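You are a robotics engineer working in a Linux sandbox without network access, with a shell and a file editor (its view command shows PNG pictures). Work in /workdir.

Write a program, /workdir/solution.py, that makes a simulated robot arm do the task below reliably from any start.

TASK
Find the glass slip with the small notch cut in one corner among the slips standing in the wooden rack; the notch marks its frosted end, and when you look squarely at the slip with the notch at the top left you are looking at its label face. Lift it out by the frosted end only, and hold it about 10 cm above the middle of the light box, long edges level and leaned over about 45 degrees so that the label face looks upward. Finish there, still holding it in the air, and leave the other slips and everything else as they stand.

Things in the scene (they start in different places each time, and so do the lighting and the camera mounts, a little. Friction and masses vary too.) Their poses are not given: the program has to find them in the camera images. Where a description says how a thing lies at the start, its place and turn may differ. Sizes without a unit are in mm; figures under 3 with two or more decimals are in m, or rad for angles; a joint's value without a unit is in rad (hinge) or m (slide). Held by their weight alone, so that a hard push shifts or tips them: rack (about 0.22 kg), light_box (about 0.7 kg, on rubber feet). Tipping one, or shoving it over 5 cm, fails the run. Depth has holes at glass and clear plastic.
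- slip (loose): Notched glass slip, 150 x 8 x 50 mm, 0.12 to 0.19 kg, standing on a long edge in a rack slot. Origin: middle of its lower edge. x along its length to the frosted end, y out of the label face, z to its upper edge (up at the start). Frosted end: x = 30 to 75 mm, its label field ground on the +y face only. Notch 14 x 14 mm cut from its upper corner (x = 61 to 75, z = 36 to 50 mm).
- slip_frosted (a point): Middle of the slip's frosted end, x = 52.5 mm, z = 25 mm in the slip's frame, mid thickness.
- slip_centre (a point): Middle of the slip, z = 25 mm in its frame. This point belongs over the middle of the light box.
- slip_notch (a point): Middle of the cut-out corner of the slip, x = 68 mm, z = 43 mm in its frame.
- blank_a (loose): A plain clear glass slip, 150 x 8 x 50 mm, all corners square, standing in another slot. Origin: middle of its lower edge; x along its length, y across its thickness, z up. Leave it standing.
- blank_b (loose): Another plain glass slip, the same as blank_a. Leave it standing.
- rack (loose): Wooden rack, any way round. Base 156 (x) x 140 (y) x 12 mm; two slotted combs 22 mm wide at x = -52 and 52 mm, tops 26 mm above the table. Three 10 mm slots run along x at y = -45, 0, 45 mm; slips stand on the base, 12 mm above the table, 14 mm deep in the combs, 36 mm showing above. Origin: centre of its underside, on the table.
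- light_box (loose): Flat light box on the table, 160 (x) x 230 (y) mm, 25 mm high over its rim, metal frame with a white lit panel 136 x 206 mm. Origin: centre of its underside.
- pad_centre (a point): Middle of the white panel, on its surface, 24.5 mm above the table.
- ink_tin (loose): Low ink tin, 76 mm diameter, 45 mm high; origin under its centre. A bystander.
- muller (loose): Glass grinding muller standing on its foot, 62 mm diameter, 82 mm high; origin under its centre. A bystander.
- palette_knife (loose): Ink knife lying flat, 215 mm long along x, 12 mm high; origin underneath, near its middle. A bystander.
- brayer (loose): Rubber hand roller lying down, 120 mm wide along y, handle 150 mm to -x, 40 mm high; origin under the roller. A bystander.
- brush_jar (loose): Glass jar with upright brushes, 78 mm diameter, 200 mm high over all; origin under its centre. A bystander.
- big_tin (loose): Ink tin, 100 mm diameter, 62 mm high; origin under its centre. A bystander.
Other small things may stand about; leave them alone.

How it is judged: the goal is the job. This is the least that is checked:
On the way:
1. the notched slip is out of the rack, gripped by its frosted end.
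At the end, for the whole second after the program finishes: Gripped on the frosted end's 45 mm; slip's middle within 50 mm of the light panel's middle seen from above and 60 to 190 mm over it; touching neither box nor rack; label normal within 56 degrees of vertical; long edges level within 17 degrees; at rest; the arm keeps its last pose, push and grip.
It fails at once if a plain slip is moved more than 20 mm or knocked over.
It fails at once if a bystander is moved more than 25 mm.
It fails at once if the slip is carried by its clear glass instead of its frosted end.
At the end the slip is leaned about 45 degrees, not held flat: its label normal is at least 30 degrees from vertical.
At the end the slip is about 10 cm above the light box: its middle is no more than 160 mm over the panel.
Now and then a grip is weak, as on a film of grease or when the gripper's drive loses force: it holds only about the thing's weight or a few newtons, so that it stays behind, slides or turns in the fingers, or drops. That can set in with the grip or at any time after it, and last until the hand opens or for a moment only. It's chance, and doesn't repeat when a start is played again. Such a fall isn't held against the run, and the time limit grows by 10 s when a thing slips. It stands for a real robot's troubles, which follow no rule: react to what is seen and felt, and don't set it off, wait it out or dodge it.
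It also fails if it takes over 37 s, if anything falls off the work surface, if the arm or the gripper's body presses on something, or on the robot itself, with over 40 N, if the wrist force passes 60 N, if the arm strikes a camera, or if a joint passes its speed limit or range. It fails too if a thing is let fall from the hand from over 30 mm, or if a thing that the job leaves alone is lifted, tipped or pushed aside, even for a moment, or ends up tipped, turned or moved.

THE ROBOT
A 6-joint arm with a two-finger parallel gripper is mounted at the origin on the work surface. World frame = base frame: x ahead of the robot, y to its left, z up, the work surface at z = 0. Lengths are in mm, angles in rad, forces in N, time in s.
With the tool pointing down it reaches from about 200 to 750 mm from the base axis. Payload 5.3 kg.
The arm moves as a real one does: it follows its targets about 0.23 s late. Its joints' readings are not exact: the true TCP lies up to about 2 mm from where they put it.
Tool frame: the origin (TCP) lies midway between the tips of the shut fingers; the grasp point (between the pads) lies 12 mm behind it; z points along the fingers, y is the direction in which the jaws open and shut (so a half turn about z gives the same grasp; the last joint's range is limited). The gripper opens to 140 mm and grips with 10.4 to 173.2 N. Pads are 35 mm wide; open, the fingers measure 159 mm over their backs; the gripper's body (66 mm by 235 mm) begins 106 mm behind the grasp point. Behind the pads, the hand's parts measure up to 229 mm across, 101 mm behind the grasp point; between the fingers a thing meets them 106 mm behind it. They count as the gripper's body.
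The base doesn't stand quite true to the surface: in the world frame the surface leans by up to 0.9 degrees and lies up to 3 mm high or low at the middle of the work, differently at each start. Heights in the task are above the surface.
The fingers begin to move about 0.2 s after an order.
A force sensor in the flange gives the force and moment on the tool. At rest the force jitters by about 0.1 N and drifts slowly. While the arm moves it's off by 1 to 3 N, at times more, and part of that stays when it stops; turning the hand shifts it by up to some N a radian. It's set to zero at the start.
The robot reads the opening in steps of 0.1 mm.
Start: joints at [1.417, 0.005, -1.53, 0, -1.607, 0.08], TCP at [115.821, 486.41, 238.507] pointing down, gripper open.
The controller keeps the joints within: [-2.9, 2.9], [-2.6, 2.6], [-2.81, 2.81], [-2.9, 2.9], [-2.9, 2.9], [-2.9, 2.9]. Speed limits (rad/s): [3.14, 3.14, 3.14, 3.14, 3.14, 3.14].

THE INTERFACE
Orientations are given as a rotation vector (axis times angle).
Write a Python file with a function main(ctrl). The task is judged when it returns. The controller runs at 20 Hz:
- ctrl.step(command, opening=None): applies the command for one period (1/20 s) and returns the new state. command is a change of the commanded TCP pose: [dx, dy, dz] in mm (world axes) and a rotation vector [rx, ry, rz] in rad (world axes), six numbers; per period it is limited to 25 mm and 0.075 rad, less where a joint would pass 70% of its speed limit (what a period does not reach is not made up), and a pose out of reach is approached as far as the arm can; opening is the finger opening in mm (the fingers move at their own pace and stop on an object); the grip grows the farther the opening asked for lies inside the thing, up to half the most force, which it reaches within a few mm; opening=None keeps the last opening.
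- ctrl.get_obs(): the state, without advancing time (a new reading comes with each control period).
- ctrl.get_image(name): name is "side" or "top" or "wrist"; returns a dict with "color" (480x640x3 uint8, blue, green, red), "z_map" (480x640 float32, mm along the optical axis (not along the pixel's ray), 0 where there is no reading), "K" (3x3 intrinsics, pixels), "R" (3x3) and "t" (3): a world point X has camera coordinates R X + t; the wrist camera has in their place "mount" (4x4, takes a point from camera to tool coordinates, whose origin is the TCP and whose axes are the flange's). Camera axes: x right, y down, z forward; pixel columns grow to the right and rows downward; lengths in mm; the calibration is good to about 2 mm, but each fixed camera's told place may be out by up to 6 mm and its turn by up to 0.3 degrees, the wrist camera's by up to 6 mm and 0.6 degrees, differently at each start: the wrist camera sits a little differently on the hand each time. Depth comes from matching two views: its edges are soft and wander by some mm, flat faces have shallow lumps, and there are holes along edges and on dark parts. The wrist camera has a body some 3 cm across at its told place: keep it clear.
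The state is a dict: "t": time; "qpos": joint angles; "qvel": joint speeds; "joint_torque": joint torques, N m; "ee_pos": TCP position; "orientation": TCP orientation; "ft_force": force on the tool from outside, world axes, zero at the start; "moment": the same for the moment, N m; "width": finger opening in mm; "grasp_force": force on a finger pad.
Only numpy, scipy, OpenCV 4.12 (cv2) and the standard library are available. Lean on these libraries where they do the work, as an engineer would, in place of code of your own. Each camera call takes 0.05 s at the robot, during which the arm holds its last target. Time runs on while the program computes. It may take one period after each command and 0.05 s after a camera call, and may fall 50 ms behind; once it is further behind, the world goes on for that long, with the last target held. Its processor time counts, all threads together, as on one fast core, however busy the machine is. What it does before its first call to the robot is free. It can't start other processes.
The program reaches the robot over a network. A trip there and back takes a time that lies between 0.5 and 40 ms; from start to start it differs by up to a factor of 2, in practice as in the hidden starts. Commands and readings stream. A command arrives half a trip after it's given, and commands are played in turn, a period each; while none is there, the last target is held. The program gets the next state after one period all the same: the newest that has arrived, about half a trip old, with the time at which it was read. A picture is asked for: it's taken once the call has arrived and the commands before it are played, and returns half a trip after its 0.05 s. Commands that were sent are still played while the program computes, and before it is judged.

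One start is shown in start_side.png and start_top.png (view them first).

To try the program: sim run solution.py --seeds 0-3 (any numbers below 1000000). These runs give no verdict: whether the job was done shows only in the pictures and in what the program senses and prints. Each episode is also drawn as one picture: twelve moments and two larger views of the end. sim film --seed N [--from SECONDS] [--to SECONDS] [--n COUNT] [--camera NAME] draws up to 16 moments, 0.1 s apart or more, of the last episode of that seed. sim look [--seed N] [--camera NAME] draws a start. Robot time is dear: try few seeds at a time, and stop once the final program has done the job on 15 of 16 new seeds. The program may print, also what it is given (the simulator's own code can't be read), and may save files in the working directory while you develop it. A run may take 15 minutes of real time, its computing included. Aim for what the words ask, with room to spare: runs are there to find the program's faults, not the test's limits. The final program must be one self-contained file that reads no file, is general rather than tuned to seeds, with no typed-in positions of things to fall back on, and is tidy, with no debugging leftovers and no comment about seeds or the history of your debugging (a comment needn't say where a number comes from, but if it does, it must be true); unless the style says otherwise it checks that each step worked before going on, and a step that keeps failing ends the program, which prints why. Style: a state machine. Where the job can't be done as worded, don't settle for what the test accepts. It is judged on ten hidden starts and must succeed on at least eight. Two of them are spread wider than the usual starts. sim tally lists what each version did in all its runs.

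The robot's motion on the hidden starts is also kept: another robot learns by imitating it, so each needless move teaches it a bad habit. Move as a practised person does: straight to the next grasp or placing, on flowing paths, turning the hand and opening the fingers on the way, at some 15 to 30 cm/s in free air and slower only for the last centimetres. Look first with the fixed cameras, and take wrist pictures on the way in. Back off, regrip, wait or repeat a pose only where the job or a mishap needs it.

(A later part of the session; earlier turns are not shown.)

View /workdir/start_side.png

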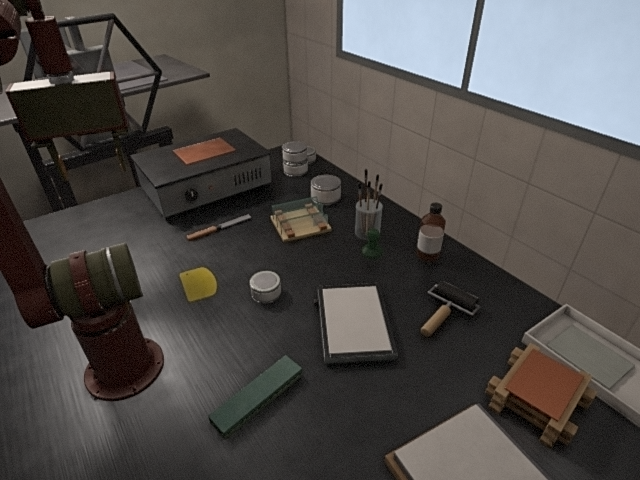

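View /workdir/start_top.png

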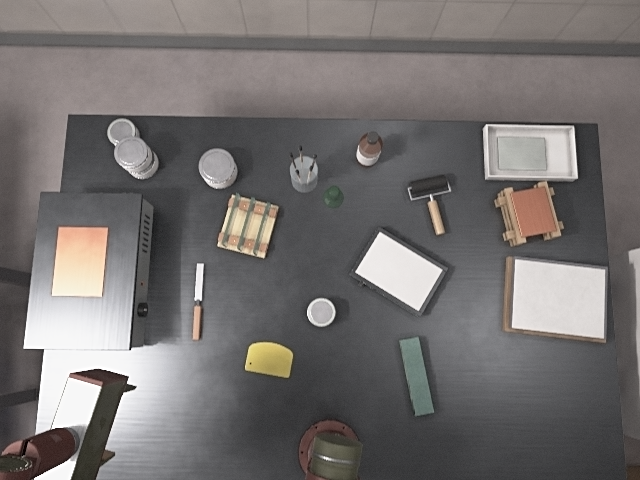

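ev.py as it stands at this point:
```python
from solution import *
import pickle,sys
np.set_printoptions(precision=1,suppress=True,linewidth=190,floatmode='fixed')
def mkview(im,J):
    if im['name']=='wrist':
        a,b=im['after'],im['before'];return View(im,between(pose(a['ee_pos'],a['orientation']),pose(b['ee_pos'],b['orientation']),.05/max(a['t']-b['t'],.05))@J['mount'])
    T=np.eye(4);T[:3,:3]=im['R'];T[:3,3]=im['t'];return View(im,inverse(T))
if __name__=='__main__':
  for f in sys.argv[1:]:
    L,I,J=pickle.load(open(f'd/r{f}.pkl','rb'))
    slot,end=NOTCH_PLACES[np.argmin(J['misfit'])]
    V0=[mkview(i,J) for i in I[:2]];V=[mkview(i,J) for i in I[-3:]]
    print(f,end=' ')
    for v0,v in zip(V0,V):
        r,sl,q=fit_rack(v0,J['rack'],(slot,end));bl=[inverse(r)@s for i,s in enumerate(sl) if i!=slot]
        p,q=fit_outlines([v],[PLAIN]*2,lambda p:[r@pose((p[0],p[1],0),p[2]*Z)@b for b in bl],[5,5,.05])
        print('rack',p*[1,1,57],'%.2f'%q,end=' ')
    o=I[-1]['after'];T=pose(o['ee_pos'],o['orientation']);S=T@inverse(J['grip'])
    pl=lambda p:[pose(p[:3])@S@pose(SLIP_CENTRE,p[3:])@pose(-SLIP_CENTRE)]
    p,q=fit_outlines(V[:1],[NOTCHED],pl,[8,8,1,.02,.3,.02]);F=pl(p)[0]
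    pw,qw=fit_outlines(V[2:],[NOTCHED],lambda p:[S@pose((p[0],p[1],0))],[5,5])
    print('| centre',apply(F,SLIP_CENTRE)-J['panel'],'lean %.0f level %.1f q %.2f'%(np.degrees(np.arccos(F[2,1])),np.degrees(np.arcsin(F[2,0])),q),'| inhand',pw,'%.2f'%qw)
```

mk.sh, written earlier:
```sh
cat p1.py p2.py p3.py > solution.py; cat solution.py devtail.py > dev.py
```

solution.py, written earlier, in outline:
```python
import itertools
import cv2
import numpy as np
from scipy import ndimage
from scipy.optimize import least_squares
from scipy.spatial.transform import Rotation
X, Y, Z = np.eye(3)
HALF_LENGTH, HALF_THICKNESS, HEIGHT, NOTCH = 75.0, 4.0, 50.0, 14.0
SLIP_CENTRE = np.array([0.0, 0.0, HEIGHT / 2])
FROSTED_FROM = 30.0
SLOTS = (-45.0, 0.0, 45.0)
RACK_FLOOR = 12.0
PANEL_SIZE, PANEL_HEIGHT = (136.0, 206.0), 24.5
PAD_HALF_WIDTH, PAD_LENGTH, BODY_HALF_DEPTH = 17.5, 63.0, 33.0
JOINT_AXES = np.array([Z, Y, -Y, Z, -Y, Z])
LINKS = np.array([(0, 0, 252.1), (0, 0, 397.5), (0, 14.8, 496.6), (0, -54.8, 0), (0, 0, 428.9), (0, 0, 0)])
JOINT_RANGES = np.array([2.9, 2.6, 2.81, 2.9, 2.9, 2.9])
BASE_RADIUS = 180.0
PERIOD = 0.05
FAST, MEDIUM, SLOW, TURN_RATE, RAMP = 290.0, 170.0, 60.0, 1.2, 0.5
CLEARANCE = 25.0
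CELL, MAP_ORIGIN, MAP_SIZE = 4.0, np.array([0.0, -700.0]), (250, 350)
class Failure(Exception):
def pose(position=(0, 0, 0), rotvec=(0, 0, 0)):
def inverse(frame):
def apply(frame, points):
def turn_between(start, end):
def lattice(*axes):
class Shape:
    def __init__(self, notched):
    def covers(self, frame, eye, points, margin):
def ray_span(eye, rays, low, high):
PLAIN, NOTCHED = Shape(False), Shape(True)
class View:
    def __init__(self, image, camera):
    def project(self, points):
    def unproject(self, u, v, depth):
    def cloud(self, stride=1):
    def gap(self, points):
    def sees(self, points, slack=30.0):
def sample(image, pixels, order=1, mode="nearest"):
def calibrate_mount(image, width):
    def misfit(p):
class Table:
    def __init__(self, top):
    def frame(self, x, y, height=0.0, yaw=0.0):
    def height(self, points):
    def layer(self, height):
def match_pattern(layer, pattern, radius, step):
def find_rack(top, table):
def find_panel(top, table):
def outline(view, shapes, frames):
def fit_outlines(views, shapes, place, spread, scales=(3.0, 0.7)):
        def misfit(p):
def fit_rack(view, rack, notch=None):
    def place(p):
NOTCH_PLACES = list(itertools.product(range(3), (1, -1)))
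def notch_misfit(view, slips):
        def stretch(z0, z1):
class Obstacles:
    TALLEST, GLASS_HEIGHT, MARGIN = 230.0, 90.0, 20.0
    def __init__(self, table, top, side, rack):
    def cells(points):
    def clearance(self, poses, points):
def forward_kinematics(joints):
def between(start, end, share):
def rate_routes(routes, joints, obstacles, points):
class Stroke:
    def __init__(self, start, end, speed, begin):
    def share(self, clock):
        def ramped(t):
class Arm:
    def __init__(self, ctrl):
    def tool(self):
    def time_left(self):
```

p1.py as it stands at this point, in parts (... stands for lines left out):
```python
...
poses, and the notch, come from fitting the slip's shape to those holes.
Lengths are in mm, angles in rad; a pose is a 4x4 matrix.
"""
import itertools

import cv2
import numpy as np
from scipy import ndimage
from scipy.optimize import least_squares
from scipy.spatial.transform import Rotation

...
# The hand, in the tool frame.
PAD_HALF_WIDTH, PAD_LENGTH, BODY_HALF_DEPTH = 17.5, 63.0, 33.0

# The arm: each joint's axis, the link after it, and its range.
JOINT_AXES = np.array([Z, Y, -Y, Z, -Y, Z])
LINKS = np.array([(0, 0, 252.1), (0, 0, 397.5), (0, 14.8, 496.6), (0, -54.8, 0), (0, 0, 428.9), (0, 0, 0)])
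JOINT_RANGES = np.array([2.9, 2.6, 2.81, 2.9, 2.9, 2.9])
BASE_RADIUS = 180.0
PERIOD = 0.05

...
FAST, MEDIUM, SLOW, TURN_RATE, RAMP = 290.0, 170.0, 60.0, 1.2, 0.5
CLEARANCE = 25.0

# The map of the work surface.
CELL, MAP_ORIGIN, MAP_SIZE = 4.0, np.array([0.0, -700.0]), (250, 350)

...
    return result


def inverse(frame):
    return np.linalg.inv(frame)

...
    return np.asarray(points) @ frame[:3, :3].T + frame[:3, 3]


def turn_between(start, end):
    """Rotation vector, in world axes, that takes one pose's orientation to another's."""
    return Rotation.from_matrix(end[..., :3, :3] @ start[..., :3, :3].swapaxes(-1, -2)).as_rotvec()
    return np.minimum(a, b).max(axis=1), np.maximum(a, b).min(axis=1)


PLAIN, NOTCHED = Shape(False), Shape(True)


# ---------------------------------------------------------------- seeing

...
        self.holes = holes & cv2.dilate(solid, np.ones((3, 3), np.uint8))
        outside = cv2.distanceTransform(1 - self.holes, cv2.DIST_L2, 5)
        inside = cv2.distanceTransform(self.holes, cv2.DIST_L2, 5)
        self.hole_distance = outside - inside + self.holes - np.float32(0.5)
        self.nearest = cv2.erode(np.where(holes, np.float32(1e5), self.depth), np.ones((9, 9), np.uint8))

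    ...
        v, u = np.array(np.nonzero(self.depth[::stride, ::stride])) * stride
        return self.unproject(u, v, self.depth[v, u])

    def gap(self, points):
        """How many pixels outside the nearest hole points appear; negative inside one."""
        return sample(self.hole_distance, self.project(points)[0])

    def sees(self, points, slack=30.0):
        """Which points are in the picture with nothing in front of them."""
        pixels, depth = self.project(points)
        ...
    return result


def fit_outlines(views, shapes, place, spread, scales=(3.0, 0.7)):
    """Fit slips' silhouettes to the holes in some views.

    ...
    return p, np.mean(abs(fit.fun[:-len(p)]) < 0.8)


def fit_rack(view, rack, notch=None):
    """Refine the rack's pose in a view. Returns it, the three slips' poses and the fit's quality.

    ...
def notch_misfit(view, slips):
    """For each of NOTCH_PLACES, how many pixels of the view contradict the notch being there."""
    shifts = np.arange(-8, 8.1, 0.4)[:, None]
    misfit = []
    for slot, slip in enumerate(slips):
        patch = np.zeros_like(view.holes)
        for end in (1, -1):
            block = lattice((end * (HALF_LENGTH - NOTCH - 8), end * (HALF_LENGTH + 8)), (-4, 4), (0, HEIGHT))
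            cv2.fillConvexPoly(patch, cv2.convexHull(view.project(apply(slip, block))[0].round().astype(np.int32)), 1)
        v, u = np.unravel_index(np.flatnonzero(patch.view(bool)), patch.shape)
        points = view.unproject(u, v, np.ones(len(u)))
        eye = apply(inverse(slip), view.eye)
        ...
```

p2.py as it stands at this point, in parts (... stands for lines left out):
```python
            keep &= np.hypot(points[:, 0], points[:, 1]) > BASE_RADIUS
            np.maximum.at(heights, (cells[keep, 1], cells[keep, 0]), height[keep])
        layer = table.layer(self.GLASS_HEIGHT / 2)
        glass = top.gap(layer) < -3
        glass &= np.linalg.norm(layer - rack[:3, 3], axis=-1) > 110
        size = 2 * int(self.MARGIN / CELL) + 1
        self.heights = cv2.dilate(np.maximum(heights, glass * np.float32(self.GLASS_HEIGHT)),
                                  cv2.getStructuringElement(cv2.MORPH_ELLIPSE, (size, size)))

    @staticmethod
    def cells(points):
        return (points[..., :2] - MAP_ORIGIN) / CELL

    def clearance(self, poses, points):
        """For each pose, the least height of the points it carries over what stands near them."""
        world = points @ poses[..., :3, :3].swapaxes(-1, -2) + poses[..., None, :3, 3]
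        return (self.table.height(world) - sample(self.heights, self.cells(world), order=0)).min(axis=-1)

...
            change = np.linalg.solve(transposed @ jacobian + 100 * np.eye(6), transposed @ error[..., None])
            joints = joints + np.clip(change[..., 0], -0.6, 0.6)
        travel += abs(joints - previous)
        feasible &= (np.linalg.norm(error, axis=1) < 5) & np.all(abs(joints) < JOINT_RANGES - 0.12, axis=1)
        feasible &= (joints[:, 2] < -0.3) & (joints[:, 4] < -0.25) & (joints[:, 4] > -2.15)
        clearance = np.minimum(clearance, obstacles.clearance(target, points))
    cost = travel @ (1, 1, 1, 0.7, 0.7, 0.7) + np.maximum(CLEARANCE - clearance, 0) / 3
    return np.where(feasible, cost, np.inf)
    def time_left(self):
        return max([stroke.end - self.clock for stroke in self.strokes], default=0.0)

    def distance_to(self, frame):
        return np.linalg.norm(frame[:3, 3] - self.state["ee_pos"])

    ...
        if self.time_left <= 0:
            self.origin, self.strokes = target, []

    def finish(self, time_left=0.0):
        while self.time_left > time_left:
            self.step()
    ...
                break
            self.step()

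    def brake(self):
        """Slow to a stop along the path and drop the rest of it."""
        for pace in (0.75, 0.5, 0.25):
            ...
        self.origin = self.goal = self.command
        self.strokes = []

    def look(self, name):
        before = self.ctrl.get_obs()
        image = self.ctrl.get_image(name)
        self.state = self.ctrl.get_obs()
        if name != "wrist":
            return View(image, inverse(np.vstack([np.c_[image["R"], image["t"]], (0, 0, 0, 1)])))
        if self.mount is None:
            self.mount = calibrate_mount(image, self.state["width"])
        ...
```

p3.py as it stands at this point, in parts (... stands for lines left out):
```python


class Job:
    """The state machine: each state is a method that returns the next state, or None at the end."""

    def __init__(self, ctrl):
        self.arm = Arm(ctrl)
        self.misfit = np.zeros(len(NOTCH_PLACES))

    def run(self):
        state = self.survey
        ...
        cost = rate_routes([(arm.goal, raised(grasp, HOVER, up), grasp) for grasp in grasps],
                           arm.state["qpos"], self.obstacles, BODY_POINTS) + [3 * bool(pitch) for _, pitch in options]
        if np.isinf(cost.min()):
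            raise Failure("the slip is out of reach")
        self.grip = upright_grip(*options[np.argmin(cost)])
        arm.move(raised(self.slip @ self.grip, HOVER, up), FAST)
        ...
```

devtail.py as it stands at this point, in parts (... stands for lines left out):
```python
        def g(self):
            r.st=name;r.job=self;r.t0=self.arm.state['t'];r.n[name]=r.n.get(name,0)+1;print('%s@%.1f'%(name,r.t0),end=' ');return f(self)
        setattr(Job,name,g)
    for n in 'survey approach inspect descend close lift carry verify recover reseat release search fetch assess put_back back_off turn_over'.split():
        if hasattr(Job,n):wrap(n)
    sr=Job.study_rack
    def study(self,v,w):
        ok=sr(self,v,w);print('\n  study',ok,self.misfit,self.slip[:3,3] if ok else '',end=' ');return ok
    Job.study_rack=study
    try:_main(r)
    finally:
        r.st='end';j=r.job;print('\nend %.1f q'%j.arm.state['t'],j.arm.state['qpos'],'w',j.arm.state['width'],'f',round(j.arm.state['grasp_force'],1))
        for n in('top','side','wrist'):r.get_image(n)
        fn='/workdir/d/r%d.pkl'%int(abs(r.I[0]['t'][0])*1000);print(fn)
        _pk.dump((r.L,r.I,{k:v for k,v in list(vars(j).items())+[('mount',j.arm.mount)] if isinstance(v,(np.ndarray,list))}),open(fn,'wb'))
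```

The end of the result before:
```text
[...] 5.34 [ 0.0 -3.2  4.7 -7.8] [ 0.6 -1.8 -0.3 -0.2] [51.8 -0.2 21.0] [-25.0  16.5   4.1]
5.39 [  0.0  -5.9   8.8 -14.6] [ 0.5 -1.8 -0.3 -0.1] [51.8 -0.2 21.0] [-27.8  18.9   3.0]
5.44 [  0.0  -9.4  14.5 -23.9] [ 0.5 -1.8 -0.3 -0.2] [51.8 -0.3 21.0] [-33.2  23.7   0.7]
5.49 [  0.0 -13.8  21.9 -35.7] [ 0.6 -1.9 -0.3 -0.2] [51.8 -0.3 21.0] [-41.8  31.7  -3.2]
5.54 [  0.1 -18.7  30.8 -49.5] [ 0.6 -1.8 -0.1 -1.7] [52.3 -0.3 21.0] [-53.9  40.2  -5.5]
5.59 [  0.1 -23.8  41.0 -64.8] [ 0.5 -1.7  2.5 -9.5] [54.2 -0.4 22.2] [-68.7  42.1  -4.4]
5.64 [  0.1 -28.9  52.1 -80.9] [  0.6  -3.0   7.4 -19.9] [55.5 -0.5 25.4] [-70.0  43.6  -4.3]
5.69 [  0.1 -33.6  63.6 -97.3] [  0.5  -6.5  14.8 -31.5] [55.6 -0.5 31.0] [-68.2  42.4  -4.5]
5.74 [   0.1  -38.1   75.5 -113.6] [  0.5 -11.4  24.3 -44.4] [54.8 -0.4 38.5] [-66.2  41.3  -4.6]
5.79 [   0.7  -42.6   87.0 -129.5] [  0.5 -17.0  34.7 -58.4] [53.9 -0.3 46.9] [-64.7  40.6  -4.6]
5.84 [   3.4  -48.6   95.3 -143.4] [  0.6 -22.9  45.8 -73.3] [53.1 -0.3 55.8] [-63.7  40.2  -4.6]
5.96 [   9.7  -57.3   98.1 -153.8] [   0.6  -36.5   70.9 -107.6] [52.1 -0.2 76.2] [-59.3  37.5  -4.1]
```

```bash
cd /workdir; cat > fr.py <<'E'
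from solution import *
import pickle,sys,glob
np.set_printoptions(precision=2,suppress=True,linewidth=190)
def sim(qc,d,D,tau,lead=0.03):
    dt=.005;t=np.arange(len(qc))*.05;tt=np.arange(0,t[-1]+1e-9,dt);u=np.stack([np.interp(tt-D,t,c) for c in qc.T],1)
    q=np.zeros(3);s=np.zeros(3);out=[]
    for x in u:
        m=(x-q)/tau*dt;s=np.maximum(s+m,0);e=np.maximum(s-d,0);s-=e;q=q+e;out.append(q)
    return np.array(out)[::10]
sg=np.array([-1,1,-1]);M=[]
for f in glob.glob('d/r*.pkl'):
    L,I,J=pickle.load(open(f,'rb'));k=[o['st'] for o in L].index('lift');q0=L[k]['qpos'];Jc=forward_kinematics(q0[None])[1][0]
    qc=np.linalg.solve(Jc,np.cumsum([o['cmd'] for o in L[k:k+12]],0).T).T[:,[1,2,4]]*sg*1000
    qm=np.array([o['qpos']-q0 for o in L[k:k+12]])[:,[1,2,4]]*sg*1000
    r=least_squares(lambda p:(sim(qc,p[:3],p[3],.13)-qm).ravel(),[12,12,12,.1],diff_step=1e-2);print(r.x,r.fun.std().round(2));M.append((r.x,Jc))
def sh(dist,v,b,ramp=None):
    s=Stroke(pose(),pose((0,0,dist)),v,b);return np.array([s.share(t) for t in np.arange(45)*.05])
for name,amp,slow,t2 in [('now',0,0,0),('slow',0,40,.45),('slow',0,25,.7),('pre',4,0,0),('pre',5,0,0),('pre',6,0,0),('both',3,60,.25),('both',4,60,.25),('both',5,60,.25),('both',4,40,.4)]:
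    W=[]
    for p,Jc in M:
        z=100*sh(100,170,.4) if not slow else 16*sh(16,slow,.4)+84*sh(84,170,.4+t2)
        qc=np.outer(z,np.linalg.solve(Jc,[0,0,1,0,0,0])[[1,2,4]]*sg*1000)+np.outer(sh(1,60,0)-sh(1,60,.4),amp*np.array([1,.8,1]))
        P=(sim(qc,p[:3],p[3],.13)*sg/1000)@Jc[:3,[1,2,4]].T;W.append(np.hypot(*P[P[:,2]<14,:2].T).max())
    print(name,amp,slow,np.array(W))
E
python3 fr.py
```

```text
[20.46 12.02 12.08  0.12] 0.6
[18.1  12.02 11.21  0.11] 0.76
[20.77 12.42 11.76  0.11] 0.58
[20.27 12.13 11.96  0.12] 0.59
[17.44 12.14 12.05  0.11] 0.76
[20.68 12.22 11.91  0.11] 0.61
[17.4  11.98 11.93  0.12] 0.76
[20.98 11.94 11.97  0.11] 0.63
[20.25 12.01 11.88  0.11] 0.6
[17.01 12.32 12.12  0.12] 0.77
[20.58 12.26 11.87  0.12] 0.59
[20.48 11.91 12.13  0.12] 0.61
[17.7  11.77 11.74  0.12] 0.79
[17.41 12.27 11.9   0.12] 0.73
now 0 0 [3.36 4.23 3.64 3.57 3.77 3.8  3.77 3.3  3.11 3.94 3.63 3.42 3.76 4.14]
slow 0 40 [2.76 3.5  3.02 2.96 3.13 3.12 3.16 2.67 2.54 3.29 2.99 2.78 3.15 3.46]
slow 0 25 [2.69 3.37 2.97 2.91 2.99 3.05 3.05 2.59 2.48 3.18 2.93 2.7  3.04 3.34]
pre 4 0 [1.45 1.63 1.59 1.49 1.48 1.58 1.43 1.49 1.44 1.58 1.54 1.4  1.37 1.63]
pre 5 0 [1.04 1.22 1.17 1.04 1.03 1.09 1.03 1.07 1.03 1.02 1.08 1.   1.06 1.05]
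pre 6 0 [0.93 1.1  1.21 1.02 0.99 1.07 0.94 0.9  0.97 1.09 1.11 0.86 0.87 1.11]
both 3 60 [1.79 2.22 2.02 1.91 2.   2.02 1.96 1.77 1.75 2.1  1.96 1.8  1.92 2.19]
both 4 60 [1.48 1.6  1.6  1.48 1.45 1.51 1.4  1.47 1.41 1.55 1.5  1.42 1.35 1.6 ]
both 5 60 [1.01 1.26 1.13 1.04 1.07 1.09 1.07 1.06 1.06 1.04 1.08 1.   1.06 1.1 ]
both 4 40 [1.2  1.39 1.42 1.27 1.29 1.34 1.23 1.18 1.13 1.41 1.34 1.21 1.16 1.44]
```

```bash
cd /workdir; python3 - <<'E'
s=open('p1.py').read()
a=s.index("def fit_outlines");b=s.index("def fit_rack")
s=s[:a]+'''def fit_outlines(views, shapes, place, spread):
    """Fit slips' silhouettes to the holes in some views.

    place(p) gives the slips' poses for parameters p, which are expected within spread of zero.
    Several views may each shift a little, since the cameras do not quite agree.
    Returns p and the share of the outline in sight that lies on the edge of a hole.
    """
    count, shifting = len(spread), len(views) > 1
    spread = np.r_[spread, [0.5] * 2 * len(views) * shifting]
    p = np.zeros(len(spread))
    for scale in (3.0, 0.7):
        outlines = [outline(view, shapes, place(p[:count])) for view in views]
        if sum(len(points) for parts in outlines for points in parts) < 20:
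            return p[:count], 0.0

        def misfit(p):
            frames = place(p[:count])
            shifts = p[count:].reshape(-1, 2) if shifting else [0]
            gaps = np.concatenate([view.gap(np.vstack(list(map(apply, frames, parts))), shift)
                                   for view, parts, shift in zip(views, outlines, shifts)])
            return np.r_[gaps / (1 + (gaps / scale) ** 2) ** 0.35, 0.5 * p / spread]

        fit = least_squares(misfit, p, x_scale=spread, max_nfev=8, ftol=5e-3)
        p = fit.x
    return p[:count], np.mean(abs(fit.fun[:-len(p)]) < 0.8)


'''+s[b:]
s=s.replace("def gap(self, points):","def gap(self, points, shift=0):").replace("self.project(points)[0])\n\n    def sees","self.project(points)[0] + shift)\n\n    def sees")
s=s.replace("        self.hole_distance = ","        self.unexplained = self.holes.copy()\n        self.hole_distance = ")
s=s.replace('''    def sees(self''','''    def region(self, blocks):
        """Mask of the pixels inside some convex blocks, each given by its corners."""
        mask = np.zeros_like(self.holes)
        for block in blocks:
            pixels, depth = self.project(block)
            if depth.min() > 30:
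                cv2.fillConvexPoly(mask, cv2.convexHull(pixels.round().astype(np.int32)), 1)
        return mask

    def glass_at(self, points):
        """+1 where points fall on an unexplained hole, -1 where they are seen through, else 0."""
        pixels, depth = self.project(points)
        return (sample(self.unexplained, pixels, 0, "constant")
                - (sample(self.depth, pixels, 0, "constant") > abs(depth) - 14)) * (depth > 30)

    def sees(self''')
a=s.index("        patch = np.zeros_like");b=s.index("        v, u = np.unravel")
s=s[:a]+'''        patch = view.region([apply(slip, end_block * (end, 1, 1)) for end in (1, -1)])
'''+s[b:]
s=s.replace("    misfit = []\n","    end_block = lattice((HALF_LENGTH - NOTCH - 8, HALF_LENGTH + 8), (-HALF_THICKNESS, HALF_THICKNESS), (0, HEIGHT))\n    misfit = []\n")
s=s.replace("import least_squares","import differential_evolution, least_squares").replace("import itertools\n","import collections\nimport itertools\n")
s=s.replace('''def inverse(''','''def poses(positions, rotation):
    result = np.tile(np.eye(4), (len(positions), 1, 1))
    result[:, :3, :3], result[:, :3, 3] = rotation.as_matrix(), positions
    return result


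def inverse(''').replace('''def turn_between(''','''def apply_each(frames, points):
    return points @ frames[:, :3, :3].swapaxes(1, 2) + frames[:, None, :3, 3]


def about(point, motion):
    """A motion made about a point instead of the origin."""
    return pose(point) @ motion @ pose(-point)


def raised(frame, height, up=Z):
    return pose(height * up) @ frame


def turn_between(''')
s=s.replace('''Shape(False), Shape(True)
''','''Shape(False), Shape(True)
CORNERS = lattice((-HALF_LENGTH, HALF_LENGTH), (-HALF_THICKNESS, HALF_THICKNESS), (0, HEIGHT))
''')
s+='''
def find_slip(views, table, place, bounds):
    """Search a family of poses for a slip that has moved. Returns its pose, or None.

    place(rows) gives a pose for each row of parameters within the bounds.
    """
    face = lattice(np.linspace(-72, 72, 13), (0,), np.linspace(3, 47, 4))
    areas = np.array([2 * HALF_THICKNESS * HEIGHT, 2 * HALF_LENGTH * HEIGHT, 4 * HALF_LENGTH * HALF_THICKNESS])

    def cost(columns):
        frames = place(columns.T)
        points = apply_each(frames, face)
        total = 200 * np.maximum(-2 - table.height(points).min(axis=1), 0)
        for view in views:
            sight = points.mean(axis=1) - view.eye
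            area = abs(np.einsum("ni,nij->nj", sight, frames[:, :3, :3])) @ areas / np.linalg.norm(sight, axis=1)
            total -= area * view.glass_at(points).mean(axis=1)
        return total

    best = differential_evolution(cost, bounds, popsize=30, maxiter=50, tol=0.02, recombination=0.9, seed=0,
                                  vectorized=True, updating="deferred", polish=False)
    p = best.x
    for _ in range(2):
        change, quality = fit_outlines(views, [PLAIN], lambda d: place((p + d)[None]), np.ptp(bounds, axis=1) / 10)
        p = p + change
    return place(p[None])[0] if quality >= GOOD_FIT and -best.fun > areas[2] / 2 else None


def turn_to_notch(views, slip, expected):
    """Of the four poses with the same plain outline, the one whose notch is where the views show it."""
    gap = lattice(np.linspace(HALF_LENGTH - NOTCH + 3, HALF_LENGTH - 2, 4), (-3, 3),
                  np.linspace(HEIGHT - NOTCH + 3, HEIGHT - 2, 4))

    def support(frame):
        points = apply(frame, gap)
        total = -np.linalg.norm(turn_between(expected, frame))
        for view in views:
            exposed = ~NOTCHED.covers(frame, view.eye, points, 1.0)
            total -= view.glass_at(points[exposed]).sum() * 1000 / np.linalg.norm(points[0] - view.eye)
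        return total

    return max((slip @ about(SLIP_CENTRE, pose(rotvec=np.pi * axis)) for axis in (0 * X, X, Y, Z)), key=support)


def stray_glass(view, table):
    """Places on the table of the largest unexplained patches of glass in a view."""
    patches = cv2.morphologyEx(view.unexplained, cv2.MORPH_OPEN, np.ones((3, 3), np.uint8))
    glass = sample(patches, view.project(table.layer(PANEL_HEIGHT))[0], 0, "constant")
    density = ndimage.gaussian_filter(glass, 25 / CELL)
    cells = np.argwhere((density == ndimage.maximum_filter(density, int(150 / CELL))) & (density > 0.1))
    return [MAP_ORIGIN + CELL * cell[::-1] for cell in sorted(cells, key=lambda cell: -density[tuple(cell)])[:2]]

'''
s=s.replace("# The map of the work","""# Seeing: the share of an outline that must match, and the pixels by which the notch's place must lead.
GOOD_FIT, NOTCH_MARGIN = 0.7, 12.0

# The map of the work""")
open('p1.py','w').write(s)

s=open('p2.py').read()
s=s.replace('''        glass = top.gap(layer) < -3
        glass &= np.linalg.norm(layer - rack[:3, 3], axis=-1) > 110
''','''        in_rack = np.all(abs(apply(inverse(rack), layer)[..., :2]) < HALF_LENGTH + 5, axis=-1)
        glass = np.where(in_rack, RACK_FLOOR + HEIGHT, self.GLASS_HEIGHT * (top.gap(layer) < -3))
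''').replace("glass * np.float32(self.GLASS_HEIGHT)),\n                                  cv2","glass), cv2")
s=s.replace("def clearance(self, poses, points)","def clearance(self, frames, points)").replace("points @ poses[..., :3, :3].swapaxes(-1, -2) + poses[..., None, :3, 3]","apply_each(frames, points)")
s=s.replace('''        feasible &= (np.linalg.norm(error, axis=1) < 5) & np.all(abs(joints) < JOINT_RANGES - 0.12, axis=1)
        feasible &= (joints[:, 2] < -0.3) & (joints[:, 4] < -0.25) & (joints[:, 4] > -2.15)
''','''        feasible &= (np.linalg.norm(error, axis=1) < 5) & np.all((joints > JOINT_LOW) & (joints < JOINT_HIGH), axis=1)
''')
a=s.index("    def distance_to");b=s.index("    def move(")
s=s[:a]+s[b:]
a=s.index("    def finish(");b=s.index("    def brake(")
s=s[:a]+'''    def follow(self, time_left=0.0, alarm=lambda: False):
        """Play the strokes until time_left remains. On an alarm, brake and return False."""
        while self.time_left > time_left:
            self.step()
            if alarm():
                self.brake()
                return False
        return True

    def settle(self):
        """Finish the strokes and let the arm catch up."""
        self.follow()
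        for _ in range(20):
            behind = np.linalg.norm((self.command - self.tool)[:3, 3])
            if max(abs(self.state["qvel"])) < 0.03 and behind < 4:
                return
            self.step()
        # The controller has dropped part of a move: go on from where the arm is.
        self.origin = self.command = self.goal = self.tool

    def move_by_feel(self, goal, speed, force):
        """Move to a goal unless the hand meets a force; then yield to it and return False."""
        rest = self.state["ft_force"]
        self.move(goal, speed)
        self.strokes.append(Stroke(goal, goal, speed, self.clock + self.time_left))
        while self.strokes:
            self.step()
            push = self.state["ft_force"] - rest
            if np.linalg.norm(push) > force:
                self.origin = self.goal = raised(self.tool, 1.0, push / np.linalg.norm(push))
                self.strokes = []
                self.step()
                return False
        return True

    def take_up_friction(self, direction):
        """Load the resting joints for a move back along a direction, without yet moving them.

        On reversing, the wrist would break free before the shoulder and swing the hand some mm aside.
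        """
        jacobian = forward_kinematics(self.state["qpos"][None])[1][0]
        twist = jacobian @ (TAKE_UP * np.sign(np.linalg.solve(jacobian, np.r_[direction, 0, 0, 0])))
        loaded = about(self.goal[:3, 3], pose(twist[:3], twist[3:])) @ self.goal
        self.strokes += [Stroke(self.goal, loaded, FAST, self.clock),
                         Stroke(loaded, self.goal, FAST, self.clock + TAKE_UP_TIME)]

'''+s[b:]
s=s.replace("def look(self, name):",'''def look(self, name, offset=(0, 0, 0)):
        """Take a picture; offset corrects a fixed camera's told place."""''').replace("return View(image, inverse(np","return View(image, pose(offset) @ inverse(np")
open('p2.py','w').write(s)
s=open('p1.py').read()
s=s.replace("JOINT_RANGES = np.array([2.9, 2.6, 2.81, 2.9, 2.9, 2.9])\n","""JOINT_LOW = np.array([-2.75, -2.4, -2.5, -2.75, -2.15, -2.75])
JOINT_HIGH = np.array([2.75, 2.4, -0.3, 2.75, -0.5, 2.75])
TAKE_UP, TAKE_UP_TIME = np.array([0, 0.0055, 0.0032, 0, 0.0032, 0]), 0.4
""").replace("the link after it, and its range.","the link after it, and a range clear of its limits and of singular poses.")
open('p1.py','w').write(s)
E
cat > p3.py <<'E'

# ---------------------------------------------------------------- the job

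HOVER, HOLD_HEIGHT, LEAN = 100.0, 100.0, np.pi / 4
GRIP_X, GRIP_DEPTH = 52.0, 30.0     # where along the slip the fingers go, and how far past its upper edge
GRASP_POINT = -12.0 * Z             # in the tool frame
FINGER_ROOM = 28.0                  # extra opening that puts each finger midway between two slips
FIRM_FORCE = 45.0

BODY_POINTS = np.vstack([lattice((-33, 0, 33), np.linspace(-118, 118, 9), (-113, -160, -210)),
                         lattice((75, 105), (-22, 8), (-193, -223)),
                         lattice((-60, 60), (-60, 60), (-320, -430))])
SLIP_POINTS = lattice(np.linspace(-HALF_LENGTH, HALF_LENGTH, 6), (0,), (0, HEIGHT))


def grips_for(slip):
    """The slip's width between the fingers, and the tool poses in its frame that grip its frosted end.

    A standing slip is taken by its faces and a lying one by its long edges. The first two grips are
    square to the slip; the others lean along it to take the hand's body away from a tall neighbour.
    """
    label_up, edge_up = slip[2, 1:3]
    if abs(edge_up) > abs(label_up):
        width, roll = 2 * HALF_THICKNESS, np.pi * (edge_up > 0)
        tips = (GRIP_X, 0, HEIGHT - GRIP_DEPTH if edge_up > 0 else GRIP_DEPTH)
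        pitches = (0, -0.25, 0.25)
    elif label_up > 0:
        width, roll, tips, pitches = HEIGHT, np.pi / 2, (GRIP_X - 2, 0.5 - HALF_THICKNESS, HEIGHT / 2), (0,)
    else:
        raise Failure("the slip has fallen on its label face, and no grip on it can turn that face up")
    return width, [pose(tips, roll * X) @ pose(-PAD_HALF_WIDTH * abs(pitch) * Z)
                   @ about(GRASP_POINT, pose(rotvec=pitch * Y)) @ pose(rotvec=turn * Z)
                   for pitch in pitches for turn in (0, np.pi)]


class Job:
    """The state machine: each state is a method that returns the next state, or None at the end.

    survey -> approach -> descend -> close -> lift -> carry -> verify
    If the notch is in doubt: approach -> inspect -> approach.
    If the grip gives: assess -> carry, or assess -> [put_back | set_down] -> search -> fetch -> close.
    """

    MOST_VISITS = 5

    def __init__(self, ctrl):
        self.arm = Arm(ctrl)
        self.trouble = ""
        self.table = self.obstacles = self.panel = None
        self.rack = self.slip = self.blanks = None      # self.slip is where the notched slip last rested
        self.misfit = np.zeros(len(NOTCH_PLACES))
        self.rack_seen, self.offsets, self.other_glass = {}, {}, {}     # by fixed camera
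        self.grip = self.width = None                   # tool pose in the slip's frame, width gripped
        self.grasp = None                               # tool pose at which the fingers closed

    def run(self):
        visits = collections.Counter()
        state = self.survey
        while state:
            visits[state.__name__] += 1
            if visits[state.__name__] > self.MOST_VISITS:
                raise Failure(f"{state.__name__} keeps failing: {self.trouble}")
            state = state()

    def retry(self, state, trouble):
        print(f"{trouble}; next: {state.__name__}")
        self.trouble = trouble
        return state

    # What is seen and felt.

    @property
    def notch(self):
        return NOTCH_PLACES[np.argmin(self.misfit)] if self.misfit.any() else None

    def notch_is_sure(self):
        best, second = np.sort(self.misfit)[:2]
        return best < NOTCH_MARGIN / 2 and second - best >= NOTCH_MARGIN

    def hand_is_empty(self):
        return abs(self.arm.state["width"] - self.width) > 3

    def grip_gives(self):
        return self.hand_is_empty() or self.arm.state["grasp_force"] < FIRM_FORCE

    def study_rack(self, view, weight):
        """Update the rack, the notch's place and the slips' poses from a view, if it shows them well."""
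        rack, slips, quality = fit_rack(view, self.rack, self.notch)
        if quality < GOOD_FIT:
            return False
        self.misfit += weight * notch_misfit(view, slips)
        slot, end = NOTCH_PLACES[np.argmin(self.misfit)]
        self.slip = slips.pop(slot) @ pose(rotvec=np.pi * (end < 0) * Z)
        self.rack, self.blanks = rack, slips
        return True

    def look_around(self):
        """Top, side and wrist views, with the holes that other glass accounts for set aside."""
        views = []
        for name in ("top", "side", "wrist"):
            view = self.arm.look(name, self.offsets.get(name, (0, 0, 0)))
            other = view.region([apply(blank, CORNERS) for blank in self.blanks]) | self.other_glass.get(name, 0)
            view.unexplained &= 1 - cv2.dilate(other, np.ones((3, 3), np.uint8))
            views.append(view)
        return views

    def slip_in_hand(self, slides):
        """The slip's poses after it slides between the pads by rows of (x, z, turn)."""
        x, z, turn = np.transpose(slides)
        motion = poses(np.outer(x, X) + np.outer(z, Z), Rotation.from_rotvec(np.outer(turn, Y)))
        return self.arm.tool @ about(GRASP_POINT, motion) @ inverse(self.grip)

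    def has_drooped(self):
        """Whether the wrist camera sees the slip turned down from where it was gripped."""
        view = self.arm.look("wrist")
        tool = view.camera @ inverse(self.arm.mount)
        costs = []
        for droop in (0, 0.03, 0.12, 0.18, 0.25, 0.35, 0.5):
            turn = about(GRASP_POINT, pose(rotvec=droop * np.sign(self.grip[0, 0]) * Y))
            slip = tool @ turn @ inverse(self.grip)
            gaps = view.gap(apply(slip, outline(view, [NOTCHED], [slip])[0]))
            costs.append(np.minimum(abs(gaps), 8).mean() if len(gaps) else np.inf)
        return min(costs[2:]) + 0.2 < min(costs[:2])

    def measure_grip(self):
        """Update where the slip sits in the hand. Returns whether the cameras could tell."""
        views = self.look_around()
        slide, quality = fit_outlines(views, [NOTCHED], lambda p: self.slip_in_hand([p]), (3, 3, 0.1))
        slip = self.slip_in_hand([slide])[0]
        free_end = apply(slip, lattice((-65, -45, -25), (0,), (12, 25, 38)))
        if quality < GOOD_FIT or sum(view.glass_at(free_end).sum() for view in views[:2]) < 0:
            sense = np.sign(self.grip[0, 0])
            slip = find_slip(views, self.table, self.slip_in_hand,
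                             [(-30, 30), (-15, 45), sorted((-0.3 * sense, 2 * sense))])
        if slip is not None:
            self.grip = inverse(slip) @ self.arm.tool
        return slip is not None

    def holds_frosted_end(self):
        x, _, z = apply(self.grip, GRASP_POINT)
        return FROSTED_FROM + 12 < x < HALF_LENGTH - 7 and 5 < z < HEIGHT - 5

    # Planning.

    def choose_grip(self):
        self.width, grips = grips_for(self.slip)
        routes = [(self.arm.goal, self.slip @ grip @ pose(-HOVER * Z), self.slip @ grip) for grip in grips]
        cost = rate_routes(routes, self.arm.state["qpos"], self.obstacles, BODY_POINTS)
        cost[2:] += 3
        if np.isinf(cost.min()):
            raise Failure("the slip is out of reach")
        self.grip = grips[np.argmin(cost)]

    def above_grasp(self, height):
        return self.slip @ self.grip @ pose(-height * Z)

    def route_to_hold(self):
        """The shortest clear way to show the slip over the panel, as tool poses; None if there is none."""
        start = self.arm.goal
        holds = [pose(self.panel + HOLD_HEIGHT * Z, yaw * Z) @ pose(rotvec=roll * X) @ pose(-SLIP_CENTRE) @ self.grip
                 for yaw in np.arange(24) * np.pi / 12 for roll in (LEAN, np.pi - LEAN)]
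        holds = [hold for hold in holds if hold[2, 2] < -0.45]
        if not holds:
            return None
        middles = [between(start, hold, 0.5) for hold in holds]
        detours = [raised(pose(-0.2 * middle[:3, 3] * (1, 1, 0)) @ middle, 50) for middle in middles]
        routes = [(start, via, hold) for via, hold in zip(middles + detours, holds + holds)]
        points = np.vstack([BODY_POINTS, apply(inverse(self.grip), SLIP_POINTS)])
        cost = rate_routes(routes, self.arm.state["qpos"], self.obstacles, points)
        cost[len(holds):] += 1
        best = np.argmin(cost)
        if np.isinf(cost[best]):
            return None
        return routes[best][2:] if best < len(holds) else routes[best][1:]

    def rise_to(self, height):
        """Start straight up, if need be, until the fingertips are a height over the table."""
        missing = height - self.table.height(self.arm.goal[:3, 3])
        if missing > 5:
            self.arm.move(raised(self.arm.goal, missing), MEDIUM)

    # The states of an undisturbed run.

    def survey(self):
        """Find the table, the light box, the rack and the likely notch with the fixed cameras."""
        views = {name: self.arm.look(name) for name in ("top", "side", "wrist")}
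        self.table = Table(views["top"])
        self.panel = find_panel(views["top"], self.table)
        self.rack = find_rack(views["top"], self.table)
        for name in ("top", "side"):
            if self.study_rack(views[name], 1.0):
                self.rack_seen[name] = self.rack[:3, 3]
            elif name == "top":
                return self.retry(self.survey, "the glass in the top picture does not match three slips")
            own = cv2.dilate(views[name].region([apply(self.slip, CORNERS)]), np.ones((5, 5), np.uint8))
            self.other_glass[name] = views[name].holes & (1 - own)
        self.obstacles = Obstacles(self.table, views["top"], views["side"], self.rack)
        return self.approach

    def approach(self):
        """Go over the frosted end, and confirm the notch with the wrist camera on the way in."""
        arm, notch = self.arm, self.notch
        self.choose_grip()
        arm.opening = self.width + FINGER_ROOM
        arm.move(self.above_grasp(HOVER), FAST)
        for time_left in (0.45, 0.2, 0.0):
            arm.follow(time_left)
            if self.study_rack(arm.look("wrist"), 0.5) and self.notch_is_sure():
                if notch != self.notch:
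                    return self.retry(self.approach, "the notch is not where it seemed from afar")
                arm.move(self.above_grasp(HOVER), SLOW)
                return self.descend
        return self.retry(self.inspect, "the notch is not clear")

    def inspect(self):
        """Look at the rack from one side, where the slips' corners stand out."""
        arm = self.arm
        over = self.rack @ pose(190 * Z, np.pi * (X if arm.goal[:3, 0] @ self.rack[:3, 0] > 0 else Y))
        side = np.copysign(100, apply(inverse(over), arm.goal[:3, 3])[1])
        for y in (side, -side):
            arm.move(over @ pose((-55, y, 0)), FAST)
            arm.settle()
            if self.study_rack(arm.look("wrist"), 1.0) and self.notch_is_sure():
                return self.approach
        raise Failure("no notch can be made out on any slip")

    def descend(self):
        """Go down between the slips, with a last correction from close by."""
        arm, notch = self.arm, self.notch
        arm.move(self.above_grasp(0), MEDIUM, overlap=0.4)
        arm.follow(0.4)
        if not self.study_rack(arm.look("wrist"), 0.25) or notch != self.notch:
            arm.brake()
            self.rise_to(HOVER + RACK_FLOOR)
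            arm.follow()
            return self.retry(self.inspect, "the slips look different from close by")
        arm.move(self.above_grasp(0), SLOW)
        arm.follow()
        self.offsets = {name: self.rack[:3, 3] - seen for name, seen in self.rack_seen.items()}
        self.panel += self.offsets["top"] * (1, 1, 0)
        rise = self.table.height(self.rack[:3, 3]) - RACK_FLOOR
        self.table.plane[2] += rise
        self.panel[2] += rise
        return self.close

    def close(self):
        """Bring the pads gently onto the slip once the hand is centred on it, then squeeze."""
        arm = self.arm
        self.grasp = arm.goal
        arm.opening = min(arm.opening, self.width + 9)
        for _ in range(10):
            arm.step()
            if np.all(abs(apply(inverse(arm.goal), arm.state["ee_pos"])) < (2, 0.8, 3.5)):
                break
        arm.take_up_friction(Z)
        for room in (4, 1.5, 0, -2, -5) + (-8,) * 12:
            arm.opening = self.width + room
            arm.step()
            if room == -8 and not self.grip_gives():
                break
        else:
            return self.retry(self.search, "the fingers got no firm grip")
        view = arm.look("wrist")
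        shift, quality = fit_outlines([view], [NOTCHED], lambda p: [self.slip @ pose(p)], (3, 0.5, 0.1))
        self.grip = inverse(self.slip @ pose(shift * (quality >= GOOD_FIT))) @ arm.tool
        if not self.holds_frosted_end():
            return self.retry(self.search, "the grip is off the frosted end")
        return self.lift

    def lift(self):
        """Draw the slip straight up, and see that all of it comes along before going sideways."""
        arm = self.arm
        arm.move(raised(arm.goal, HOVER, self.rack[:3, 2]), MEDIUM)
        if not arm.follow(0.5, self.grip_gives) or self.has_drooped():
            return self.retry(self.assess, "the grip gave on lifting")
        return self.carry

    def carry(self):
        """Take the slip over the panel, leaning it on the way."""
        route = self.route_to_hold()
        if route is None:
            return self.retry(self.set_down, "with this grip the slip cannot be shown over the light box")
        for goal in route:
            self.arm.move(goal, FAST, overlap=RAMP)
        if not self.arm.follow(alarm=self.grip_gives):
            return self.retry(self.assess, "the grip gave on the way")
        return self.verify

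    def verify(self):
        """Check by sight and feel that the slip is held as asked."""
        self.arm.settle()
        if self.grip_gives() or not self.measure_grip() or not self.holds_frosted_end():
            return self.retry(self.assess, "the slip has moved in the fingers")
        slip = self.arm.tool @ inverse(self.grip)
        off = np.linalg.norm(apply(slip, SLIP_CENTRE) - self.panel - HOLD_HEIGHT * Z)
        if off > 20 or abs(slip[2, 0]) > 0.1 or abs(np.arccos(slip[2, 1]) - LEAN) > 0.1:
            return self.retry(self.carry, "the slip is not yet in its place")
        self.arm.step()
        if self.grip_gives():
            return self.retry(self.assess, "the grip gave at the end")
        print("Done: the notched slip is held over the light box, label up.")
        return None

    # The states after a mishap.

    def assess(self):
        """Stop, and choose the remedy by what is left in the hand."""
        arm = self.arm
        arm.brake()
        arm.settle()
        if self.hand_is_empty():
            return self.search
        x, y, height = apply(inverse(self.rack), arm.goal[:3, 3]) - apply(inverse(self.rack), self.grasp[:3, 3])
        over_its_place = np.hypot(x, y) < 6
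        if not self.grip_gives() and self.measure_grip() and self.holds_frosted_end():
            lowest = self.table.height(apply(arm.tool @ inverse(self.grip), CORNERS)).min()
            if self.route_to_hold() is not None:
                self.rise_to(self.table.height(arm.goal[:3, 3]) + RACK_FLOOR + HEIGHT + CLEARANCE - lowest)
                return self.carry if arm.follow(0.3, self.grip_gives) else self.assess
        if over_its_place:
            return self.put_back if height > 3 else self.search
        return self.set_down

    def put_back(self):
        """Lower the slip the way it came, in a light grip that lets it settle level."""
        arm = self.arm
        arm.opening = self.width - 0.4
        arm.move(raised(self.grasp, (arm.goal - self.grasp)[2, 3], self.rack[:3, 2]), SLOW)
        arm.move_by_feel(self.grasp, SLOW, 15, self.hand_is_empty)
        return self.search

    def set_down(self):
        """Take a badly held slip to the light panel, rest its low end there and lower the other."""
        arm = self.arm
        reach = HALF_LENGTH + GRIP_X
        self.rise_to(reach + RACK_FLOOR + HEIGHT)
        sight = self.panel - arm.look("side").eye
        yaw = np.arctan2(sight[1], sight[0]) + np.pi / 2
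        overs = [self.table.frame(*self.panel[:2], PANEL_HEIGHT + reach + 30, yaw + turn) @ pose(rotvec=np.pi * X)
                 for turn in np.add.outer((0, np.pi), (-0.8, -0.4, 0, 0.4, 0.8)).ravel()]
        cost = rate_routes([(arm.goal, over) for over in overs], arm.state["qpos"], self.obstacles, BODY_POINTS)
        arm.move(overs[np.argmin(cost)], MEDIUM, overlap=0.25)
        arm.follow(alarm=self.hand_is_empty)
        arm.settle()
        if self.hand_is_empty():
            return self.retry(self.search, "the slip dropped")
        if not self.measure_grip():
            raise Failure("the slip cannot be made out in the hand")
        slip = arm.tool @ inverse(self.grip)
        heel = min(apply(slip, CORNERS[CORNERS[:, 0] < 0]), key=lambda corner: corner[2])
        along = arm.goal[:3, 0] * np.sign((inverse(self.slip) @ self.grasp)[0, 0])
        turn = Rotation.align_vectors([along], [slip[:3, 0]])[0].as_rotvec()
        pivot, start = apply(arm.tool, GRASP_POINT), arm.goal
        path = [pose(self.panel - 55 * along + apply(pose(rotvec=share * turn), pivot - heel) - pivot) @ start
                for share in np.linspace(0, 1, 4)]
        arm.move(raised(path[0], 3), MEDIUM)
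        arm.follow(alarm=self.hand_is_empty)
        arm.opening = self.width - 0.4
        for goal in path[1:]:
            goal = raised(goal, max(self.panel[2] + 2 - goal[2, 3], 0))
            if not arm.move_by_feel(goal, SLOW, 15, self.hand_is_empty):
                break
        self.slip = pose(self.panel - 55 * along, turn) @ pose(-heel) @ slip
        return self.search

    def search(self):
        """Open the hand and find the slip: where it last rested, or wherever new glass shows."""
        arm = self.arm
        arm.opening = self.width + FINGER_ROOM
        arm.follow()
        for _ in range(9):
            arm.step()
        arm.settle()
        views = self.look_around()

        def nudged(rows):
            return self.slip @ about(SLIP_CENTRE, poses(rows[:, :3], Rotation.from_rotvec(rows[:, 3:])))

        def fallen(rows):
            return poses(rows[:, :3], Rotation.from_euler("xyz", rows[:, 3:])) @ pose(-SLIP_CENTRE)

        families = [(nudged, [(-a, a) for a in (50, 4, 2, 0.03, 0.03, 0.05)])]
        for x, y in stray_glass(views[0], self.table):
            z = self.table.frame(x, y)[2, 3]
            families.append((fallen, [(x - 70, x + 70), (y - 70, y + 70), (z, z + 80),
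                                      (-0.3, np.pi - 0.3), (-0.6, 0.6), (0, np.pi)]))
        for place, bounds in families:
            slip = find_slip(views, self.table, place, bounds)
            if slip is not None:
                self.slip = turn_to_notch(views, slip, self.slip)
                return self.fetch
        # Swing the arm about its base, out of the top camera's way.
        self.rise_to(Obstacles.TALLEST)
        arm.move(pose(rotvec=0.5 * Z) @ arm.goal, FAST, overlap=RAMP)
        return self.retry(self.search, "the slip is not in sight")

    def fetch(self):
        """Bring the open fingers round the frosted end of a slip that has come to rest somewhere."""
        arm = self.arm
        if not self.fingers_are_round_slip():
            self.rise_to(self.table.height(self.slip[:3, 3]) + HOVER)
            along = self.slip[:3, 0] * np.sign(self.slip[:3, 0] @ arm.goal[:3, 0])
            over = pose(apply(self.slip, SLIP_CENTRE), np.arctan2(along[1], along[0]) * Z)
            arm.move(over @ pose((-25, 0, HOVER), np.pi * X), FAST, overlap=0.25)
            arm.opening = 2 * HEIGHT
            arm.settle()
            views = self.look_around()
            self.refine_slip(views, PLAIN)
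            self.slip = turn_to_notch(views, self.slip, self.slip)
            if not self.refine_slip(views, NOTCHED):
                return self.retry(self.search, "the slip looks different from close by")
            self.choose_grip()
            arm.opening = self.free_opening(views[2])
            arm.move(self.above_grasp(HOVER / 2), MEDIUM)
            arm.settle()
            self.refine_slip(self.look_around(), NOTCHED)
        arm.move_by_feel(self.above_grasp(0), SLOW, 10)
        if np.linalg.norm((arm.tool - self.above_grasp(0))[:3, 3]) > 6:
            self.rise_to(HOVER + RACK_FLOOR)
            return self.retry(self.search, "the fingers met something on the way to the slip")
        return self.close

    def fingers_are_round_slip(self):
        """Whether a grip is only a short slide away; if so, it becomes the grip."""
        if abs(self.slip[2, 1]) > 0.2:
            return False
        width, grips = grips_for(self.slip)
        for grip in grips:
            step = inverse(self.arm.goal) @ self.slip @ grip
            if np.all(abs(step[:3, 3]) < (20, 4, 60)) and np.linalg.norm(turn_between(pose(), step)) < 0.1:
                self.width, self.grip = width, grip
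                return True
        return False

    def refine_slip(self, views, shape):
        def place(p):
            return [self.slip @ about(SLIP_CENTRE, pose(p[:3], p[3:]))]

        p, quality = fit_outlines(views, [shape], place, (5, 5, 5, 0.1, 0.1, 0.1))
        if quality >= GOOD_FIT:
            self.slip = place(p)[0]
        return quality >= GOOD_FIT

    def free_opening(self, view):
        """The widest useful opening at which the fingers pass whatever stands beside the slip."""
        points = view.cloud(2)
        points = points[apply(inverse(self.arm.tool), points)[:, 2] > HOVER / 3]
        points = np.vstack([points] + [apply(blank, PLAIN.edges) for blank in self.blanks])
        x, y, z = apply(inverse(self.above_grasp(0)), points).T
        beside = abs(y[(abs(x) < PAD_HALF_WIDTH + 2) & (z < -5) & (z > -PAD_LENGTH)])
        for opening in self.width + np.array([FINGER_ROOM, 16, 7]):
            if np.sum((beside > opening / 2 - 2) & (beside < opening / 2 + 12)) < 8:
                return float(opening)
        raise Failure("there is no room for the fingers beside the fallen slip")


def main(ctrl):
    try:
        Job(ctrl).run()
    except Failure as failure:
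        print("Stopped:", failure)
E
python3 - <<'E'
s=open('/workdir/p2.py').read()
s=s.replace('''speed, force):
        """Move to a goal unless the hand meets a force; then yield to it and return False."""''','''speed, force, alarm=lambda: False):
        """Move to a goal unless the hand meets a force or there is an alarm; then yield and return False."""''').replace("> force:","> force or alarm():")
open('/workdir/p2.py','w').write(s)
s=open('/workdir/devtail.py').read()
s=s.replace("put_back back_off","put_back set_down").replace("try:_main(r)","""fs=find_slip;fo=fit_outlines
    def fo2(v,*a):
        x=fo(v,*a);print('q%.2f'%x[1],end=' ');return x
    globals()['fit_outlines']=fo2
    try:_main(r)""").replace("print('\\n  study',ok,self.misfit,self.slip[:3,3] if ok else '',end=' ')","print(np.argmin(self.misfit),np.sort(self.misfit)[:2].astype(int),end=' ')")
s=s.replace("        _pk.dump(","        open('/workdir/d/last','a').write(fn[12:-4]+' ')\n        _pk.dump(").replace("(np.ndarray,list)","(np.ndarray,list,dict)").replace("[('mount',j.arm.mount)]","[('mount',j.arm.mount),('plane',j.table.plane)]")
open('/workdir/devtail.py','w').write(s)
E
cat > go.sh <<'E'
sh mk.sh; [ -n "$2" ] && cat $2 >> dev.py; rm -f d/last; sim run dev.py --seeds $1 | grep -v -e printed -e pkl | sed 's/(forces.*limit)//'; python3 ev.py $(cat d/last)
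E
sh go.sh 0-3
```

```text
seed 0: ran (9.99 s, 0.28 s of it while the program computed)
  peaks : {'wrist_N': 3.8, 'joint_speed': 0.24}
    survey@0.0 q1.00 4 [-7  7] q1.00 4 [-23   6] approach@0.2 q0.90 4 [-133    6] descend@3.6 q0.94 4 [-142    6] close@4.8 q0.97 lift@5.4 carry@6.0 verify@8.0 q1.00 Done: the notched slip is held over the light box, label up.
    
    end 8.5 q [-0.12  0.52 -1.32  0.72 -1.63 -0.46] w 7.638000000000001 f 86.6
seed 1: ran (10.07 s, 0.27 s of it while the program computed)
  peaks : {'wrist_N': 3.37, 'joint_speed': 0.3}
    survey@0.0 q1.00 2 [-3  2] q0.94 2 [-15  20] approach@0.2 q0.95 2 [-128   33] descend@3.6 q0.97 2 [-179   25] close@4.8 q1.00 lift@5.4 carry@6.0 verify@8.0 q0.93 Done: the notched slip is held over the light box, label up.
    
    end 8.6 q [ 0.87  0.38 -1.63 -0.48 -1.76  0.94] w 7.638000000000001 f 86.6
seed 2: ran (10.09 s, 0.28 s of it while the program computed)
  peaks : {'wrist_N': 3.01, 'joint_speed': 0.34}
    survey@0.0 q1.00 3 [-3  1] q0.97 3 [-18  15] approach@0.2 q0.98 3 [-44  46] descend@3.6 q0.96 3 [-56  47] close@4.7 q0.97 lift@5.3 carry@6.0 verify@8.0 q0.99 Done: the notched slip is held over the light box, label up.
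    
    end 8.6 q [-0.4   0.14 -1.8   0.84 -1.23 -0.19] w 7.638000000000001 f 86.6
seed 3: ran (9.52 s, 0.31 s of it while the program computed)
  peaks : {'wrist_N': 3.6, 'joint_speed': 0.26}
    survey@0.0 q1.00 2 [-6  5] q1.00 2 [-22  12] approach@0.2 q0.90 2 [-142   12] descend@3.3 q0.97 2 [-145   12] close@4.5 q1.00 lift@5.1 carry@5.8 verify@7.4 q0.99 Done: the notched slip is held over the light box, label up.
    
    end 8.0 q [-0.23  0.44 -1.44  0.76 -1.51 -0.38] w 7.638000000000001 f 86.6
seed 0 drawn, picture: /workdir/pics/film_28_0.png
seed 1 drawn, picture: /workdir/pics/film_28_1.png
seed 2 drawn, picture: /workdir/pics/film_28_2.png
seed 3 drawn, picture: /workdir/pics/film_28_3.png
4 run
42517 rack [-0.1  0.5  0.2] 1.00 rack [-0.3  0.5 -0.3] 1.00 | centre [ -0.3  -4.3 100.5] lean 46 level 0.6 q 1.00 | inhand [ 0.1 -0.1] 1.00
33826 rack [-0.2  0.8  0.3] 1.00 rack [-0.5  1.2  0.2] 1.00 | centre [  4.6  -0.1 101.7] lean 45 level 1.0 q 1.00 | inhand [-0.1  0.0] 1.00
57046 rack [0.0 0.0 0.1] 1.00 rack [-0.0 -0.1  0.0] 0.92 | centre [ -5.0   7.1 100.7] lean 46 level 0.4 q 1.00 | inhand [0.1 0.0] 0.96
22402 rack [ 0.0 -0.3 -0.2] 1.00 rack [0.0 0.0 0.0] 0.97 | centre [ 5.7  1.4 99.9] lean 45 level -0.5 q 1.00 | inhand [ 0.1 -0.1] 0.96
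```

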